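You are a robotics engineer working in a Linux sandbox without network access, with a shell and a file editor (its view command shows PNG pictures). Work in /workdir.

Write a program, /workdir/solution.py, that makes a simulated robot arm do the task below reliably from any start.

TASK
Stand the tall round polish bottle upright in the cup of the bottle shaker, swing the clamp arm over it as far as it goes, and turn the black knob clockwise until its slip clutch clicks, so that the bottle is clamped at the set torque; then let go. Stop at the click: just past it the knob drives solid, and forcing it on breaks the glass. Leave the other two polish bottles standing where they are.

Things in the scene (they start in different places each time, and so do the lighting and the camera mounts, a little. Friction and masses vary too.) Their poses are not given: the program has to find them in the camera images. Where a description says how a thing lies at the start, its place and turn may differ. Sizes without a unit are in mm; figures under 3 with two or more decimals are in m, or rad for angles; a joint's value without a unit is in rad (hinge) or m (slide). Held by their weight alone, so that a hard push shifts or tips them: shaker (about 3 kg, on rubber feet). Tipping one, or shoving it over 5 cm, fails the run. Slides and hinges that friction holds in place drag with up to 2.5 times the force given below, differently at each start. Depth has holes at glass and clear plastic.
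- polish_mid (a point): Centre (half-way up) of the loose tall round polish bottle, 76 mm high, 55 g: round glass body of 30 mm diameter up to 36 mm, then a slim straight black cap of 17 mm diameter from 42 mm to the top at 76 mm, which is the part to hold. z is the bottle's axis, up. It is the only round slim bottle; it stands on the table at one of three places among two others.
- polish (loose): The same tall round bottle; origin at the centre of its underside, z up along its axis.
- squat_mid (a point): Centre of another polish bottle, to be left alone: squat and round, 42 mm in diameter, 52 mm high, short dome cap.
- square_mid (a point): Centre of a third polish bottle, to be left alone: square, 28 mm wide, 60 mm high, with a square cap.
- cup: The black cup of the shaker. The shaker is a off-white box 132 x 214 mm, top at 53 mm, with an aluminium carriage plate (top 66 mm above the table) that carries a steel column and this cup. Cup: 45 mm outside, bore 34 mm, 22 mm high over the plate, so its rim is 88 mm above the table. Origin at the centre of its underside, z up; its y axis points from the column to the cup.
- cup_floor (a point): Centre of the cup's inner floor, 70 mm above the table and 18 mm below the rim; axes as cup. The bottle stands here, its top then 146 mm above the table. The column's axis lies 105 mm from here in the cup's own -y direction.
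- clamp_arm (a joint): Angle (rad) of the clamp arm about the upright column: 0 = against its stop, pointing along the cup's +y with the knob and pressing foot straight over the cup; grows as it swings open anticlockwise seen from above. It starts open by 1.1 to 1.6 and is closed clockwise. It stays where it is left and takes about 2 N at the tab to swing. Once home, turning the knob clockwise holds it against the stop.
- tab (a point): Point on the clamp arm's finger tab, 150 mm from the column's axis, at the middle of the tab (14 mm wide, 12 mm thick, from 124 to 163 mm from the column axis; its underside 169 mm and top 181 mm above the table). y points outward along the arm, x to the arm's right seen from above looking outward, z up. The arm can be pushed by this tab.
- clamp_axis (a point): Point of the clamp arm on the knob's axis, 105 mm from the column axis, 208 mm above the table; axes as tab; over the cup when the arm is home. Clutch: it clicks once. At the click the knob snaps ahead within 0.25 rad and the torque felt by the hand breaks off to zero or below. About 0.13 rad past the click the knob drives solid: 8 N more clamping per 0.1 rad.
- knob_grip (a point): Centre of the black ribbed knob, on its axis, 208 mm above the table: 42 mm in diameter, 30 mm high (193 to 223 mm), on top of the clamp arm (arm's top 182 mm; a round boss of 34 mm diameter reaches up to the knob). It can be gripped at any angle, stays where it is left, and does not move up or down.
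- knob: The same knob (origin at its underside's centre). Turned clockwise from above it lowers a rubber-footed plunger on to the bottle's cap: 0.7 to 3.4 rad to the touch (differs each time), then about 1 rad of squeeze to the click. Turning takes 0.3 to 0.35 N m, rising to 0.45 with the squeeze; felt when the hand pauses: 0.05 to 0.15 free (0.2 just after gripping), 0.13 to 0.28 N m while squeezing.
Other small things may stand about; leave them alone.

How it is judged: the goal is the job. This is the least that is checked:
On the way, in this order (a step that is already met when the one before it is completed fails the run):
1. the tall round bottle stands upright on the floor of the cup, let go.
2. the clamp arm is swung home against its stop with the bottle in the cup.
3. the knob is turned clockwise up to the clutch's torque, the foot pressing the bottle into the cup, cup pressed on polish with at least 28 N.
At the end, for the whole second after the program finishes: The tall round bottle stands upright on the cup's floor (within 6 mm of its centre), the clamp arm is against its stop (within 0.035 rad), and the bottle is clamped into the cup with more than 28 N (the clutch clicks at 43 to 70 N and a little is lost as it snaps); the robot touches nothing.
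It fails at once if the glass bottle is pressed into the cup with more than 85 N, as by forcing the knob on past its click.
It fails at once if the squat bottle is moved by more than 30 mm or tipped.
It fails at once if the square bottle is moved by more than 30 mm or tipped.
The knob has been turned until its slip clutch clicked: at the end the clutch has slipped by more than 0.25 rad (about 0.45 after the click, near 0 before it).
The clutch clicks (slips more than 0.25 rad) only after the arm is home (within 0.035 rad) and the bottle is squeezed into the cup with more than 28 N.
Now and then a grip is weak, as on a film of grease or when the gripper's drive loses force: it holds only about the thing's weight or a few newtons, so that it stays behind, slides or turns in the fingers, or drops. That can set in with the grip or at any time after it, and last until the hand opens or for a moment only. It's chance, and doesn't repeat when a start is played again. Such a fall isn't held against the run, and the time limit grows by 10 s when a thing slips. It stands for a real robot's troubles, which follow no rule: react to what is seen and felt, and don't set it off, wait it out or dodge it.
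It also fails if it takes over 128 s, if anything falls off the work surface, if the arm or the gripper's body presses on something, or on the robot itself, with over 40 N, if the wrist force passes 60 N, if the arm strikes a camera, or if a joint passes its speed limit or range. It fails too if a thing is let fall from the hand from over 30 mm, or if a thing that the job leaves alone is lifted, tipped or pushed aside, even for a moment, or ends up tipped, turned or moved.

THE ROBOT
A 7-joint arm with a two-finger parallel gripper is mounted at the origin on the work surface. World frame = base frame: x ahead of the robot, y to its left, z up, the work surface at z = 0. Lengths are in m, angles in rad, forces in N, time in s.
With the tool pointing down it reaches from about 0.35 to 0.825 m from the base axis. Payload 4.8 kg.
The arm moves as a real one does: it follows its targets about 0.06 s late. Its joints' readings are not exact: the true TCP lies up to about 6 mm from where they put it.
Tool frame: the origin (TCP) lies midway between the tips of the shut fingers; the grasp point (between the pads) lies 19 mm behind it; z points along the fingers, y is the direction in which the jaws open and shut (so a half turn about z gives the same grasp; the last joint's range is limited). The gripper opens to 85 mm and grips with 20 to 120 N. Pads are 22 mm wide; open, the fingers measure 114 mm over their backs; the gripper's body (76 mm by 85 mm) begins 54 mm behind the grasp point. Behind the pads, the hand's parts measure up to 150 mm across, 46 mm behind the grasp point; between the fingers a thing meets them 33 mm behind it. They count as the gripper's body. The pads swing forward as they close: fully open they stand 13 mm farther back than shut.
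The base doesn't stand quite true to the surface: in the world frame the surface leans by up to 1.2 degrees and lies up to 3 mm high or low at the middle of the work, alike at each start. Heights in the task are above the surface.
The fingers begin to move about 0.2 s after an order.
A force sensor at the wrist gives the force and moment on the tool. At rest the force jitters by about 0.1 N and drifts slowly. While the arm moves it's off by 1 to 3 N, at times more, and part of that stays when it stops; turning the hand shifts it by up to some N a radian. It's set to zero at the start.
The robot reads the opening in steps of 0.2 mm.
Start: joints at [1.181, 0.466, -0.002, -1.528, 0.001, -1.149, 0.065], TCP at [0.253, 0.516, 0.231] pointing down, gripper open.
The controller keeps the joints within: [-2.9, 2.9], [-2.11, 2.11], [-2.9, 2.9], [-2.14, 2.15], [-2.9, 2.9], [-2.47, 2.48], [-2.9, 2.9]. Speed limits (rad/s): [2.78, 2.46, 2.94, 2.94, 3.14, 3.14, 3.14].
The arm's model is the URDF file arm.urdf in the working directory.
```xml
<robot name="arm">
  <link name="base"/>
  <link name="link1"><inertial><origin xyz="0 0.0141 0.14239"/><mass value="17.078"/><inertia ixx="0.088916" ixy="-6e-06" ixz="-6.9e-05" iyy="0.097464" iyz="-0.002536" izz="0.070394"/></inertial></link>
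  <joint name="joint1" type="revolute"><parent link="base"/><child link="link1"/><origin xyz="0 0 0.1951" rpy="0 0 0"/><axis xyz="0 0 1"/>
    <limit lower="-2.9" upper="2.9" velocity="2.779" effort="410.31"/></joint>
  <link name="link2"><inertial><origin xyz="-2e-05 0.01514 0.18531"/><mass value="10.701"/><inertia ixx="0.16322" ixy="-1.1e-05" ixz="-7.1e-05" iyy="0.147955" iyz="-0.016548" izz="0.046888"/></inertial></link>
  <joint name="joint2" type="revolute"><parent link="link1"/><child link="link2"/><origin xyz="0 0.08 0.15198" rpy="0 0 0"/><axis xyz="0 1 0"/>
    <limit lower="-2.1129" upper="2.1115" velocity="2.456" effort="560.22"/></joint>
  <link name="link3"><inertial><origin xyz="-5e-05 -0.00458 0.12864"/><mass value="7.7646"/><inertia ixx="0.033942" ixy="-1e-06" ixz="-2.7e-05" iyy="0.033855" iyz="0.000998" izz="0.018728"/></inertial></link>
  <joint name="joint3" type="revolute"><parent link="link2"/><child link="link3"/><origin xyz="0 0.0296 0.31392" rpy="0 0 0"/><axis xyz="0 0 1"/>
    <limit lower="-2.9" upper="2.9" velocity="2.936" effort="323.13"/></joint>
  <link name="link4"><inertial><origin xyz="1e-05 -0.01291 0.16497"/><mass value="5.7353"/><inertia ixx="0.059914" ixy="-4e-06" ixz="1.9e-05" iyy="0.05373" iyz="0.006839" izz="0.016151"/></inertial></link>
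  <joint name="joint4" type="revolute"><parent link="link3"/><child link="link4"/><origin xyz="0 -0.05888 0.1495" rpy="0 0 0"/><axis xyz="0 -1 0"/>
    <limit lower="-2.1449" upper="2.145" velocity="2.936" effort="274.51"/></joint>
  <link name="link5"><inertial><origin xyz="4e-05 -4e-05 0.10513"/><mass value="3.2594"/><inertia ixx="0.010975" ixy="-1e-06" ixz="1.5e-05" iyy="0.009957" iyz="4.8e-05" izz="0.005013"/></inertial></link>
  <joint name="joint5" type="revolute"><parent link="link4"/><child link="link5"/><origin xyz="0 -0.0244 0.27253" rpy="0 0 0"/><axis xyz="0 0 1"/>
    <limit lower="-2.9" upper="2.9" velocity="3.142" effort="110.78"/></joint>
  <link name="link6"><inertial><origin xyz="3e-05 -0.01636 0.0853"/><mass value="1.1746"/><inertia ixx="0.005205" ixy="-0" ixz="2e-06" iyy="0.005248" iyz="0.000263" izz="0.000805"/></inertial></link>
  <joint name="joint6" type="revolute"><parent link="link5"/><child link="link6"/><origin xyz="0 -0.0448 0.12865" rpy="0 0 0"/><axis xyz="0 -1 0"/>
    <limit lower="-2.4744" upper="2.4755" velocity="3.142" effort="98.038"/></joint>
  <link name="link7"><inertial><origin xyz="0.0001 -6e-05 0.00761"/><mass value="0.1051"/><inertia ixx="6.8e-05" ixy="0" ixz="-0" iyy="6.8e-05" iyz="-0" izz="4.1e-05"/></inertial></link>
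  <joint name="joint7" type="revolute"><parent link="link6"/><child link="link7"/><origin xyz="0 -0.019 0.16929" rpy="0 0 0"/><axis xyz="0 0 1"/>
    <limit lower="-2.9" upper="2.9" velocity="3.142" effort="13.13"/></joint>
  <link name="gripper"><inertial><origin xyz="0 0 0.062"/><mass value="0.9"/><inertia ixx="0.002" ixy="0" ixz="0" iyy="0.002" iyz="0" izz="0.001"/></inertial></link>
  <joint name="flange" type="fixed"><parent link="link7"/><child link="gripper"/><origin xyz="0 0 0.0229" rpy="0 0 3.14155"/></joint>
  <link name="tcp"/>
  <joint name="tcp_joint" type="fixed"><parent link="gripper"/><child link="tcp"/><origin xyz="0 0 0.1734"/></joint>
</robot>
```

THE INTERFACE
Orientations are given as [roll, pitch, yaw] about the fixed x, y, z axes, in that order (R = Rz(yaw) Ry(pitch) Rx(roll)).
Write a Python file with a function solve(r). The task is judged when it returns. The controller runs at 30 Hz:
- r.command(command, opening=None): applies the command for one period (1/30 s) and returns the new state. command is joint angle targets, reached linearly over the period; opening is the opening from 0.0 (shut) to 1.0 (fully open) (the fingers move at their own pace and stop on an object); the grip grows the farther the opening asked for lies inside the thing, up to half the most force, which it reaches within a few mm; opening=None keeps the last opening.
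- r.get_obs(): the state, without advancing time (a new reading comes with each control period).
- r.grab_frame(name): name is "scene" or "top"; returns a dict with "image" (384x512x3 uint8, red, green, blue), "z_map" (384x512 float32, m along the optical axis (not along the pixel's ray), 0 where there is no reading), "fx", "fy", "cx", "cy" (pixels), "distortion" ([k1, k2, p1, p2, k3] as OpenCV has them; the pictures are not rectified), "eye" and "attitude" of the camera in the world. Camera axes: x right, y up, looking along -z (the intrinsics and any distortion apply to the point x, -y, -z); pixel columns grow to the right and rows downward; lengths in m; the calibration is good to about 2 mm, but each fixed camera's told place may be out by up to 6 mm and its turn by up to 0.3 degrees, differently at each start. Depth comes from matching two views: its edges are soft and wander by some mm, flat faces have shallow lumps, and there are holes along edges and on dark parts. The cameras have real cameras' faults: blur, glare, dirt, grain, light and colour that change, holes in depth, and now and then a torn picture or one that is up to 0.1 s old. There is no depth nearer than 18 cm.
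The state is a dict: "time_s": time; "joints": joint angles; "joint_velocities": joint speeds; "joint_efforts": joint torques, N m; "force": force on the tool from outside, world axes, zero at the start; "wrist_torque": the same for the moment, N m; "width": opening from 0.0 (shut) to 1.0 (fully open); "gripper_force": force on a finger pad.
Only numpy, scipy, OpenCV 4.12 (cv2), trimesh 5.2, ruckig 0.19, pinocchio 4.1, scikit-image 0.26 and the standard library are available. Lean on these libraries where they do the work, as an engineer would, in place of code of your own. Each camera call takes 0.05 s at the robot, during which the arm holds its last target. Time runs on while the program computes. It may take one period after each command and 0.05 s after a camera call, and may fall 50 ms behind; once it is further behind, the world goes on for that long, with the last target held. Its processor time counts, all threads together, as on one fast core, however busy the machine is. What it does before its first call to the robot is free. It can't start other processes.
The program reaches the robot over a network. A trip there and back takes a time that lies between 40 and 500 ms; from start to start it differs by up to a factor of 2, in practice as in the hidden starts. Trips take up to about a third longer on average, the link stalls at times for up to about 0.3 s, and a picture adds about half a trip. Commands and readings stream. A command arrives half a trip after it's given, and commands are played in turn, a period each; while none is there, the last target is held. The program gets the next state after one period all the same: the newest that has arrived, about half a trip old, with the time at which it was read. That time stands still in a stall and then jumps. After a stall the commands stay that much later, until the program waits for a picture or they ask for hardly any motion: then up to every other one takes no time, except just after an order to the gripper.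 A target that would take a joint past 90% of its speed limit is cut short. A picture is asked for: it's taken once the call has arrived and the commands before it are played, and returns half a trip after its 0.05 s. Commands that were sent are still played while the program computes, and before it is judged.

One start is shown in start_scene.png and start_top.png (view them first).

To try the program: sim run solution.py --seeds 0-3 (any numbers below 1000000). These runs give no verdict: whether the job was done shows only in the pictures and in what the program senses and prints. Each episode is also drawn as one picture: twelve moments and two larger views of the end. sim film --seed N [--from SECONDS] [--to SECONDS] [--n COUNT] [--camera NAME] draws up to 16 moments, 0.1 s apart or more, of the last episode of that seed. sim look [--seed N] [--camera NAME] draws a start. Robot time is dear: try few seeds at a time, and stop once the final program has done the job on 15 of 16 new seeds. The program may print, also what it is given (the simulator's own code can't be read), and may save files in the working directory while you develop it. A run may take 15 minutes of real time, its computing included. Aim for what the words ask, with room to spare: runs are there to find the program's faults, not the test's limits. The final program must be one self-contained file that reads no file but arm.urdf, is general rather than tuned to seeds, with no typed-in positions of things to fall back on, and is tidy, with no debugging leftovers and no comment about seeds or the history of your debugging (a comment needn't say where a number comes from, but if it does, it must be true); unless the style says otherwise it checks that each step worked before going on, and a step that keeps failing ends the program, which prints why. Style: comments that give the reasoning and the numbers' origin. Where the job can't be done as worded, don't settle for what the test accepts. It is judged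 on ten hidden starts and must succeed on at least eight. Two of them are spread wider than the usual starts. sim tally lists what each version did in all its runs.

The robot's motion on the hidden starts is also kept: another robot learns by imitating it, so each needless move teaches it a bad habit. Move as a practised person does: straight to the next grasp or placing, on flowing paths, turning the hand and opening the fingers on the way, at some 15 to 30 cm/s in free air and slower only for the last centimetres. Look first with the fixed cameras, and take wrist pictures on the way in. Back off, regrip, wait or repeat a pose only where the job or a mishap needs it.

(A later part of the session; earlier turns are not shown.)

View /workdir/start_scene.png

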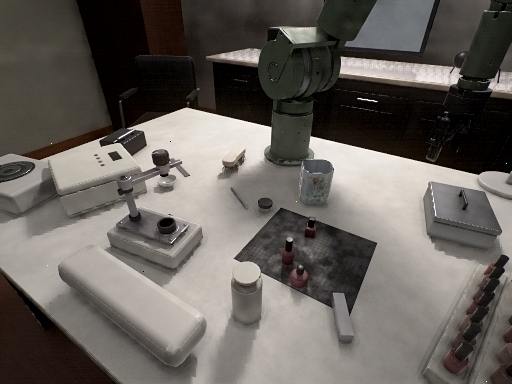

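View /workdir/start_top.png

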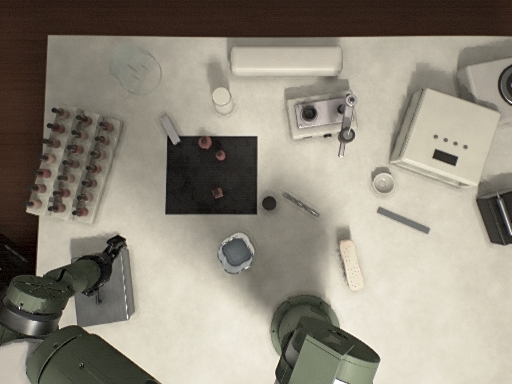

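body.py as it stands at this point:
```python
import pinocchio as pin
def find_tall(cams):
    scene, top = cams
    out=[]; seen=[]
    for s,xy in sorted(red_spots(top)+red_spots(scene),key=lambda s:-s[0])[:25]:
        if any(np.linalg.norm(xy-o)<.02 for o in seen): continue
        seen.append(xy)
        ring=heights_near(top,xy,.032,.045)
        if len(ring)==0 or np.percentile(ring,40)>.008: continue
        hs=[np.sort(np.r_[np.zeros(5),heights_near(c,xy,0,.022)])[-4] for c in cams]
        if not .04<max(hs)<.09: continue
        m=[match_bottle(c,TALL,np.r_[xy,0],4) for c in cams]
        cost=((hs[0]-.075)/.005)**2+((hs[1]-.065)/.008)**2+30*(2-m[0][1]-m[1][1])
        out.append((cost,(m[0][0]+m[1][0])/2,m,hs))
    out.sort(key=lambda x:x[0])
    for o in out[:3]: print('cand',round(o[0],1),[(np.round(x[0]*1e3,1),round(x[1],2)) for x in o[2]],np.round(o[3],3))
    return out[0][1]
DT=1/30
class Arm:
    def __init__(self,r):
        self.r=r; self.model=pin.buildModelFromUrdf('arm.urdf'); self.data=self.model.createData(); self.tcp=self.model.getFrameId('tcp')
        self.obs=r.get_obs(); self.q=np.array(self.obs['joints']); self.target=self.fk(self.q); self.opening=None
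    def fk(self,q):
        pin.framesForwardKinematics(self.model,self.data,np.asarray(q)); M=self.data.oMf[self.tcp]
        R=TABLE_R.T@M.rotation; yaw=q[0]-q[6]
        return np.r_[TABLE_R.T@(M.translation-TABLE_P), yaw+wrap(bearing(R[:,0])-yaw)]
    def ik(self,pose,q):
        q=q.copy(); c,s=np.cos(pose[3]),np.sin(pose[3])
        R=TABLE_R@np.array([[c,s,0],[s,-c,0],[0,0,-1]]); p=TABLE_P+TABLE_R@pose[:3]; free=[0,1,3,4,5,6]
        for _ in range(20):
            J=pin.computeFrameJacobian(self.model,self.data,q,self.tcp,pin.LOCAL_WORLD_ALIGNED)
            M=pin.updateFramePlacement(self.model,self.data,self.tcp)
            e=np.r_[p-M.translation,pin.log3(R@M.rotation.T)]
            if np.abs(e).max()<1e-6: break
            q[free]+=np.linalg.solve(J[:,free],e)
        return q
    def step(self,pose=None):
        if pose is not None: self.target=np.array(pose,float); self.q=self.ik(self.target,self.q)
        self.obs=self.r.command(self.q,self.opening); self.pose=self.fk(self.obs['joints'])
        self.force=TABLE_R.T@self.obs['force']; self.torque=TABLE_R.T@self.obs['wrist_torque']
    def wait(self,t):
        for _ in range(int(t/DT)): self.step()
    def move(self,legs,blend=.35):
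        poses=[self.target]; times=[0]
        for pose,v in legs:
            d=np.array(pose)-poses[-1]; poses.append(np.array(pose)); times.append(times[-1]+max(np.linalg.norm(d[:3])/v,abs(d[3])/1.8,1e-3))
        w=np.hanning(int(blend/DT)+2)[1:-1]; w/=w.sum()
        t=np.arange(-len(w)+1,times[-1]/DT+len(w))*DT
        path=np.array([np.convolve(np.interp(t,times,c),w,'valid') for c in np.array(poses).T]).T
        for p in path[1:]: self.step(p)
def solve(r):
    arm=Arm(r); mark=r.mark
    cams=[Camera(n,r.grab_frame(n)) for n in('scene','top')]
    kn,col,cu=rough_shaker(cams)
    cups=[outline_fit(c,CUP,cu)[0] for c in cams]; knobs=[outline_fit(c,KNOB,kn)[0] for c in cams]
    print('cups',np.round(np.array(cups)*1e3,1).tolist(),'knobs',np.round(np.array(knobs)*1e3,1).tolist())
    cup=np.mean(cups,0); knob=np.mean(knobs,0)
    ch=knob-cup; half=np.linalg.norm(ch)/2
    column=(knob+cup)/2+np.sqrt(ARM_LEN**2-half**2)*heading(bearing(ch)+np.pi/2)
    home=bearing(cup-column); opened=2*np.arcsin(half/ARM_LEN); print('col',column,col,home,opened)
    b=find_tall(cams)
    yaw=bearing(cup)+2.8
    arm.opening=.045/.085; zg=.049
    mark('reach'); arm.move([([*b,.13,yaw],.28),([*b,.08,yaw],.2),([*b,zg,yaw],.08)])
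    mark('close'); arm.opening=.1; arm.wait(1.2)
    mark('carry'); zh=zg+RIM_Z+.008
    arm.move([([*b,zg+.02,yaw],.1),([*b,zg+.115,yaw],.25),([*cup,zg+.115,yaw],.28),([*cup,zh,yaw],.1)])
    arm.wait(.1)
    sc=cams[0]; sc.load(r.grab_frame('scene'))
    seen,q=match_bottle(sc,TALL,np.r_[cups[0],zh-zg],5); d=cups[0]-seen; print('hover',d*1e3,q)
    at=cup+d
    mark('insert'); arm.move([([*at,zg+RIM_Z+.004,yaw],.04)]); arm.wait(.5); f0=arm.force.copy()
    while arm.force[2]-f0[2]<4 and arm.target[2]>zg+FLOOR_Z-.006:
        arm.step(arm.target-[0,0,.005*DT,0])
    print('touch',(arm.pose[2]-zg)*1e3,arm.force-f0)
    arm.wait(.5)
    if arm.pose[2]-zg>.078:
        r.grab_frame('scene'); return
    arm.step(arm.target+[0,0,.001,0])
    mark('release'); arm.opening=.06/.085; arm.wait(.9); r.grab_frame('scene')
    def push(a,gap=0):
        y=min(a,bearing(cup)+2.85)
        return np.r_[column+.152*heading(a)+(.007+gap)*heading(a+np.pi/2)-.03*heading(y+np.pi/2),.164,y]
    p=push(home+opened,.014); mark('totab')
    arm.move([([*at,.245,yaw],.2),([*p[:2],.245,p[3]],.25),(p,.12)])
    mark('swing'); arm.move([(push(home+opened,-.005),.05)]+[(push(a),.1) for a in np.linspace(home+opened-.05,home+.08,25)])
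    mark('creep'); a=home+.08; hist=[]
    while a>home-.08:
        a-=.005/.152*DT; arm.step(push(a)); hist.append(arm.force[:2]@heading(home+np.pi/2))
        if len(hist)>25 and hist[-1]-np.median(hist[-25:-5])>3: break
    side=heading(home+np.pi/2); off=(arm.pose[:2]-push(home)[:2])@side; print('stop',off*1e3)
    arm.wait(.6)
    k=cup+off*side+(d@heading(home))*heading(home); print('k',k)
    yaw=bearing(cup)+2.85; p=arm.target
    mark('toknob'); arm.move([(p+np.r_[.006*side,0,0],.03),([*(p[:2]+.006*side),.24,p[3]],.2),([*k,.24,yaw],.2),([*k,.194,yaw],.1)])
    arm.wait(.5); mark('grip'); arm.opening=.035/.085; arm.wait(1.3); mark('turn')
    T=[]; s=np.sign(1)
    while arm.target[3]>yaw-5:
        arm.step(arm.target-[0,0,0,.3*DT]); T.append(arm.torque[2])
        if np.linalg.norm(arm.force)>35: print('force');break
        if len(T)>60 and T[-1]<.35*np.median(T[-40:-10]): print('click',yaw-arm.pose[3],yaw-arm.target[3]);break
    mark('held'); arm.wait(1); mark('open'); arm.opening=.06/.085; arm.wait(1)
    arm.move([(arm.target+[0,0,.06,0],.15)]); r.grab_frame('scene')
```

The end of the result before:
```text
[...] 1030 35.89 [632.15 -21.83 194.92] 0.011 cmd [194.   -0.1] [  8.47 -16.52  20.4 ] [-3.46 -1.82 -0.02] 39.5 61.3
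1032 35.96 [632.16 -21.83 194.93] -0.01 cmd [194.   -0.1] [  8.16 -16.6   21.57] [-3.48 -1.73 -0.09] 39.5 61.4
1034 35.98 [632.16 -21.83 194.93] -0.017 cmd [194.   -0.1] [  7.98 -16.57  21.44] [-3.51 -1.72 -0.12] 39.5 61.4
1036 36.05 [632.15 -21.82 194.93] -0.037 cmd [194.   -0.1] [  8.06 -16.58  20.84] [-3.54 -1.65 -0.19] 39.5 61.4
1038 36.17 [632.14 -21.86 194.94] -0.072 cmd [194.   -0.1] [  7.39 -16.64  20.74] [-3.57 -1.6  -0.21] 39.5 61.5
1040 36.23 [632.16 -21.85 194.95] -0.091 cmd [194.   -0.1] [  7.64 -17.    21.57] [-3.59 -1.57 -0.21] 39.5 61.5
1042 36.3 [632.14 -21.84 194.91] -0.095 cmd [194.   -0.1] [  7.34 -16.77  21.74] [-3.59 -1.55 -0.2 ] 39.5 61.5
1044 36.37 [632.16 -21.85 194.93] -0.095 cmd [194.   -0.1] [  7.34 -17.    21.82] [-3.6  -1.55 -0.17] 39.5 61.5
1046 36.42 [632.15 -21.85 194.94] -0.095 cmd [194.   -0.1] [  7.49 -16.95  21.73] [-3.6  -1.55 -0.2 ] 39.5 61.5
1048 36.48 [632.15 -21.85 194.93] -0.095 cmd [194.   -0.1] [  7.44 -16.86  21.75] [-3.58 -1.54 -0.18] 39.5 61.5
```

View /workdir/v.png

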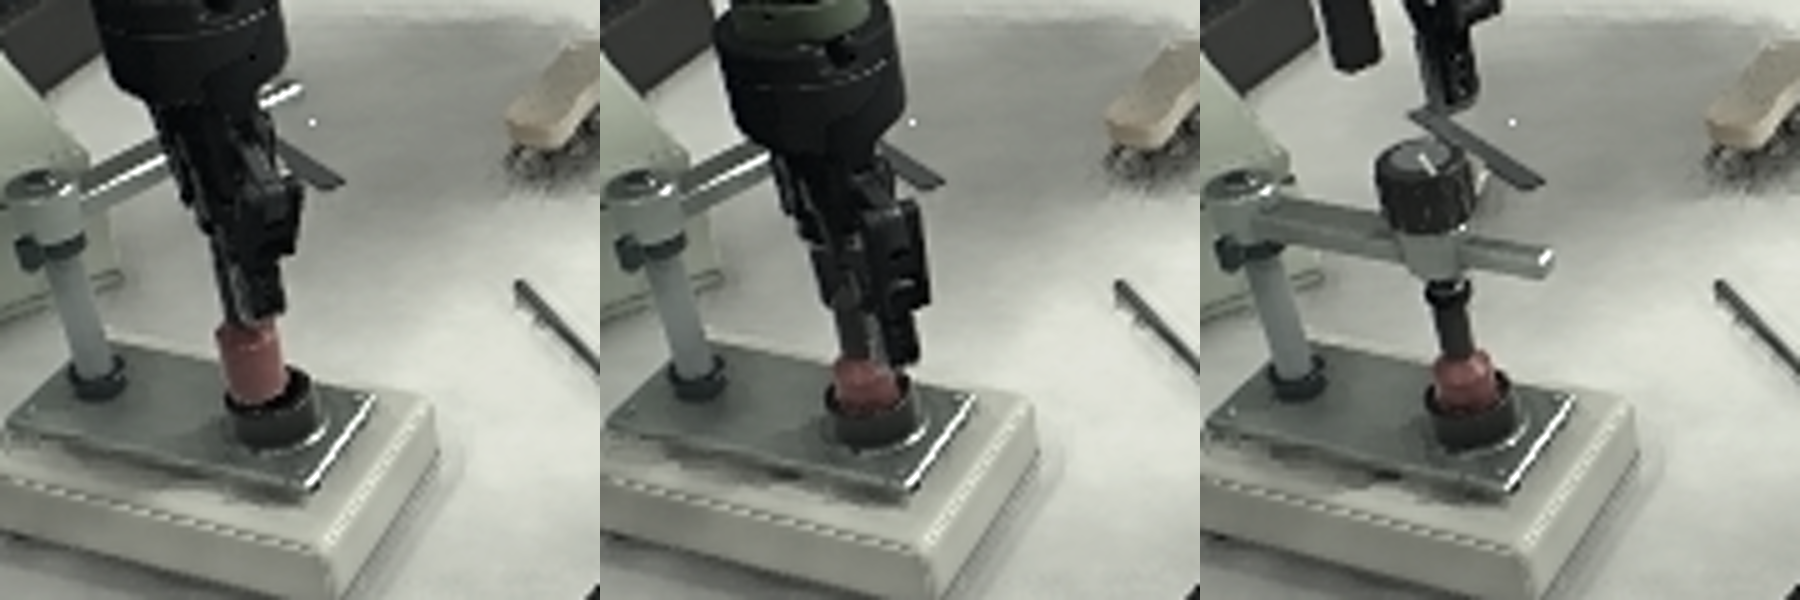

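```bash
cd /workdir; python - <<'E'
s=open('body.py').read()
i=s.index("    at=cup+d\n")
s=s[:i]+'''    arm.step(); hp=arm.pose.copy(); at=hp[:2]+d; print('hoverpose',hp*1e3,'zg',zgm*1e3); zg=zgm
    def down(xy,zend):
        arm.move([([*xy,zg+RIM_Z+.003,yaw],.04)],.2); arm.wait(.5); f0=arm.force.copy(); t0=arm.torque.copy()
        while arm.force[2]-f0[2]<2.5 and arm.target[2]>zend: arm.step(arm.target-[0,0,.004*DT,0])
        p=arm.pose.copy(); arm.wait(.5); return p,arm.force-f0,arm.torque-t0
    mark('insert'); p,f,t=down(at,zg+.080); print('first',(p[:2]-at)*1e3,(p[2]-zg)*1e3,f,t)
    if f[2]>4: return
    c=arm.target.copy(); hits=[]
    for a in np.arange(4)*np.pi/2:
        mark('p'); arm.move([(c,.03)],.2); arm.wait(.5); t0=arm.torque.copy(); n=0
        while np.linalg.norm((arm.torque-t0)[:2])<.25 and n<100: arm.step(arm.target+np.r_[heading(a)*.003*DT,0,0]); n+=1
        hits.append(arm.pose[:2].copy()); print('wall',np.round((hits[-1]-at)*1e3,1),np.round(arm.torque-t0,2))
    cen=np.array([hits[0][0]+hits[2][0],hits[1][1]+hits[3][1]])/2; print('centre',cen*1e3,'minus vision',(cen-at)*1e3)
    arm.move([([*cen,c[2],yaw],.03),([*cen,zg+.096,yaw],.04)],.2); arm.wait(.3); r.grab_frame('scene')
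    for a,rad in ((0,.004),(1.57,.004),(3.14,.006),(4.71,.006),(.8,.009)):
        mark('rim'); arm.move([([*arm.target[:2],zg+.093,yaw],.04)],.2)
        p,f,t=down(cen+rad*heading(a),zg+.083); print('rim',np.round((p[:2]-cen)*1e3,1),round((p[2]-zg)*1e3,1),np.round(f,2),np.round(t,3))
'''
s=s.replace("    mark('carry');","    zgm=arm.pose[2]; mark('carry');")
open('probe.py','w').write(s)
E
cat per.py probe.py wrap.py > dev.py; sim run dev.py --seeds 2-4
```

```text
seed 2: ran (48.73 s, 0.05 s of it while the program computed)
  peaks (forces smoothed over 0.04 s; joint_speed as a share of its limit): {'wrist_N': 13.84, 'joint_speed': 0.52}
  printed:
    cups [[587.6, -18.6], [591.6, -26.8]] knobs [[465.2, -79.0], [468.8, -81.7]]
    col [ 0.56245043 -0.12412514] [ 0.56579717 -0.11454056] 1.3092359708982433 1.4026023279420716
    cand 3.6 [(array([586.7, 372.8]), 0.96), (array([595.3, 374.1]), 0.92)] [0.074 0.064]
    cand 22.9 [(array([404.2, 330.9]), 0.9), (array([404.6, 327. ]), 0.8)] [0.058 0.053]
    cand 37.5 [(array([438.2, 197.6]), 0.88), (array([436.7, 191.9]), 0.75)] [0.051 0.05 ]
    hover [-5.16261698 -5.90571207] 0.9501459002494812
    hoverpose [ 588.16032274  -23.10668603  142.33963784 2760.62748707] zg 47.85272065688432
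    first [ 0.42637406 -0.17538352] 88.19686082851058 [-0.48464462 -0.680114    3.22716224] [-0.11074932  0.11741797 -0.01052604]
    wall [ 8.9 -0. ] [-0.12  0.13  0.  ]
    wall [0. 9.] [ 0.02 -0.02  0.01]
    wall [-9.1  0. ] [ 0.02  0.   -0.  ]
    wall [ 0.2 -8.7] [-0.01  0.02  0.01]
    centre [582.90154277 -28.86909069] minus vision [-0.09616299  0.14330741]
    rim [4.2 0.5] 85.5 [0.58 1.36 2.83] [ 0.179 -0.063 -0.008]
    rim [0.  3.9] 84.4 [ 0.21  0.03 -0.16] [-0.006 -0.003  0.001]
    rim [-5.8 -0.1] 84.9 [ 0.14 -0.06  3.28] [ 0.05  -0.066  0.008]
    rim [ 0. -6.] 84.2 [ 0.3  -0.33  1.6 ] [-0.031 -0.061 -0.01 ]
    rim [6.3 6.6] 84.5 [-0.23 -0.5  -0.45] [-0.017 -0.011  0.011]
    log 3
seed 3: ran (36.99 s, 0.05 s of it while the program computed)
  peaks (forces smoothed over 0.04 s; joint_speed as a share of its limit): {'wrist_N': 36.1, 'joint_speed': 0.65}
  printed:
    cups [[643.3, 25.5], [642.5, 20.2]] knobs [[549.2, -43.2], [550.9, -46.2]]
    col [ 0.64817863 -0.08203313] [ 0.65228091 -0.07913418] 1.6207514752674808 1.1575497286542558
    cand 12.6 [(array([339.2, 399.9]), 0.88), (array([341.8, 402.1]), 0.71)] [0.075 0.068]
    cand 18.7 [(array([560.6, 290. ]), 0.89), (array([559.1, 285.2]), 0.86)] [0.06  0.053]
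    cand 18.7 [(array([560.4, 289.6]), 0.89), (array([559.1, 285.1]), 0.86)] [0.06  0.053]
    hover [-6.92390463 -2.7709012 ] 0.9566372632980347
    hoverpose [ 643.25549998   22.95002782  145.21123752 2835.32492576] zg 48.99095105790623
    first [ 0.07108018 -0.54871688] 82.26826049239786 [ 0.05049217 -0.05616361 -0.32705981] [ 0.00736236 -0.00254758  0.01985248]
    wall [-0.3 -0.1] [ 0.06 -0.35 -0.01]
    wall [-0.5 -0.1] [ 0.12 -0.69 -0.  ]
    wall [-0.2  0.5] [-0.04 -0.32 -0.02]
    wall [-1.4  0.3] [ 0.27 -0.03 -0.01]
    centre [636.06973242  20.2763296 ] minus vision [-0.26186293  0.09720298]
    rim [ 5.2 -0.3] 88.9 [-6.32 -0.38 32.19] [-0.033  1.078 -0.036]
    rim [0.7 4.3] 88.9 [-5.73 -4.99 34.96] [-0.853  1.21  -0.02 ]
    rim [-5.3  3.6] 88.8 [-4.79 -3.8  21.66] [-0.923  1.191 -0.013]
    rim [-1.3 -3.5] 88.6 [ 2.25  3.44 25.35] [ 0.532 -0.523  0.024]
    rim [8.1 7.1] 89.1 [-3.5  -2.53 21.82] [-0.438  0.722 -0.019]
    log 1
seed 4: ran (37.75 s, 0.06 s of it while the program computed)
  peaks (forces smoothed over 0.04 s; joint_speed as a share of its limit): {'wrist_N': 40.15, 'joint_speed': 0.58}
  printed:
    cups [[607.1, 96.7], [610.4, 99.9]] knobs [[480.5, 33.9], [487.5, 39.7]]
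    col [ 0.58113035 -0.00301342] [ 0.58605524 -0.00149074] 1.3043199339832925 1.4483010817773028
    cand 4.9 [(array([584.8, 404.4]), 0.96), (array([591.4, 407.8]), 0.88)] [0.076 0.065]
    cand 16.5 [(array([433.9, 249.7]), 0.92), (array([433.6, 251.7]), 0.91)] [0.06  0.053]
    cand 34.3 [(array([ 366.3, -564.5]), 0.41), (array([ 395.5, -554.4]), 0.52)] [0.077 0.077]
    hover [-2.37768563 -1.09346289] 0.9426209330558777
    hoverpose [ 607.93614989   97.69993093  142.62353714 2959.5245286 ] zg 47.600818576630786
    first [ 0.09750775 -0.19250393] 81.71591855943286 [-0.48038434 -0.07989067  0.17928483] [0.01979124 0.00225722 0.01349684]
    wall [ 1.  -0.1] [-0.97  0.85 -0.02]
    wall [1.7 0.3] [-0.59 -0.03 -0.03]
    wall [1.5 0.2] [ 0.13 -0.41 -0.02]
    wall [ 0.2 -2.5] [0.26 0.05 0.01]
    centre [606.81383956  95.49408267] minus vision [ 1.2553753  -1.11238538]
    rim [ 4.9 -0.1] 88.2 [-7.87 -1.13 35.56] [-0.228  1.12  -0.023]
    rim [ 1.1 -0.4] 88.0 [-7.01 -0.92 18.6 ] [-0.332  1.241 -0.053]
    rim [-6.1 -0.1] 88.3 [-2.39 -3.04 21.61] [-0.756  0.639 -0.012]
    rim [-0.4 -5.8] 88.3 [-4.51  1.26 23.89] [-0.051  0.791 -0.023]
    rim [8.6 7.5] 88.2 [-7.12 -3.17 39.63] [-0.693  1.162 -0.018]
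    log 2
seed 2 drawn, picture: /workdir/pics/film_12_2.png
seed 3 drawn, picture: /workdir/pics/film_12_3.png
seed 4 drawn, picture: /workdir/pics/film_12_4.png
3 run
```

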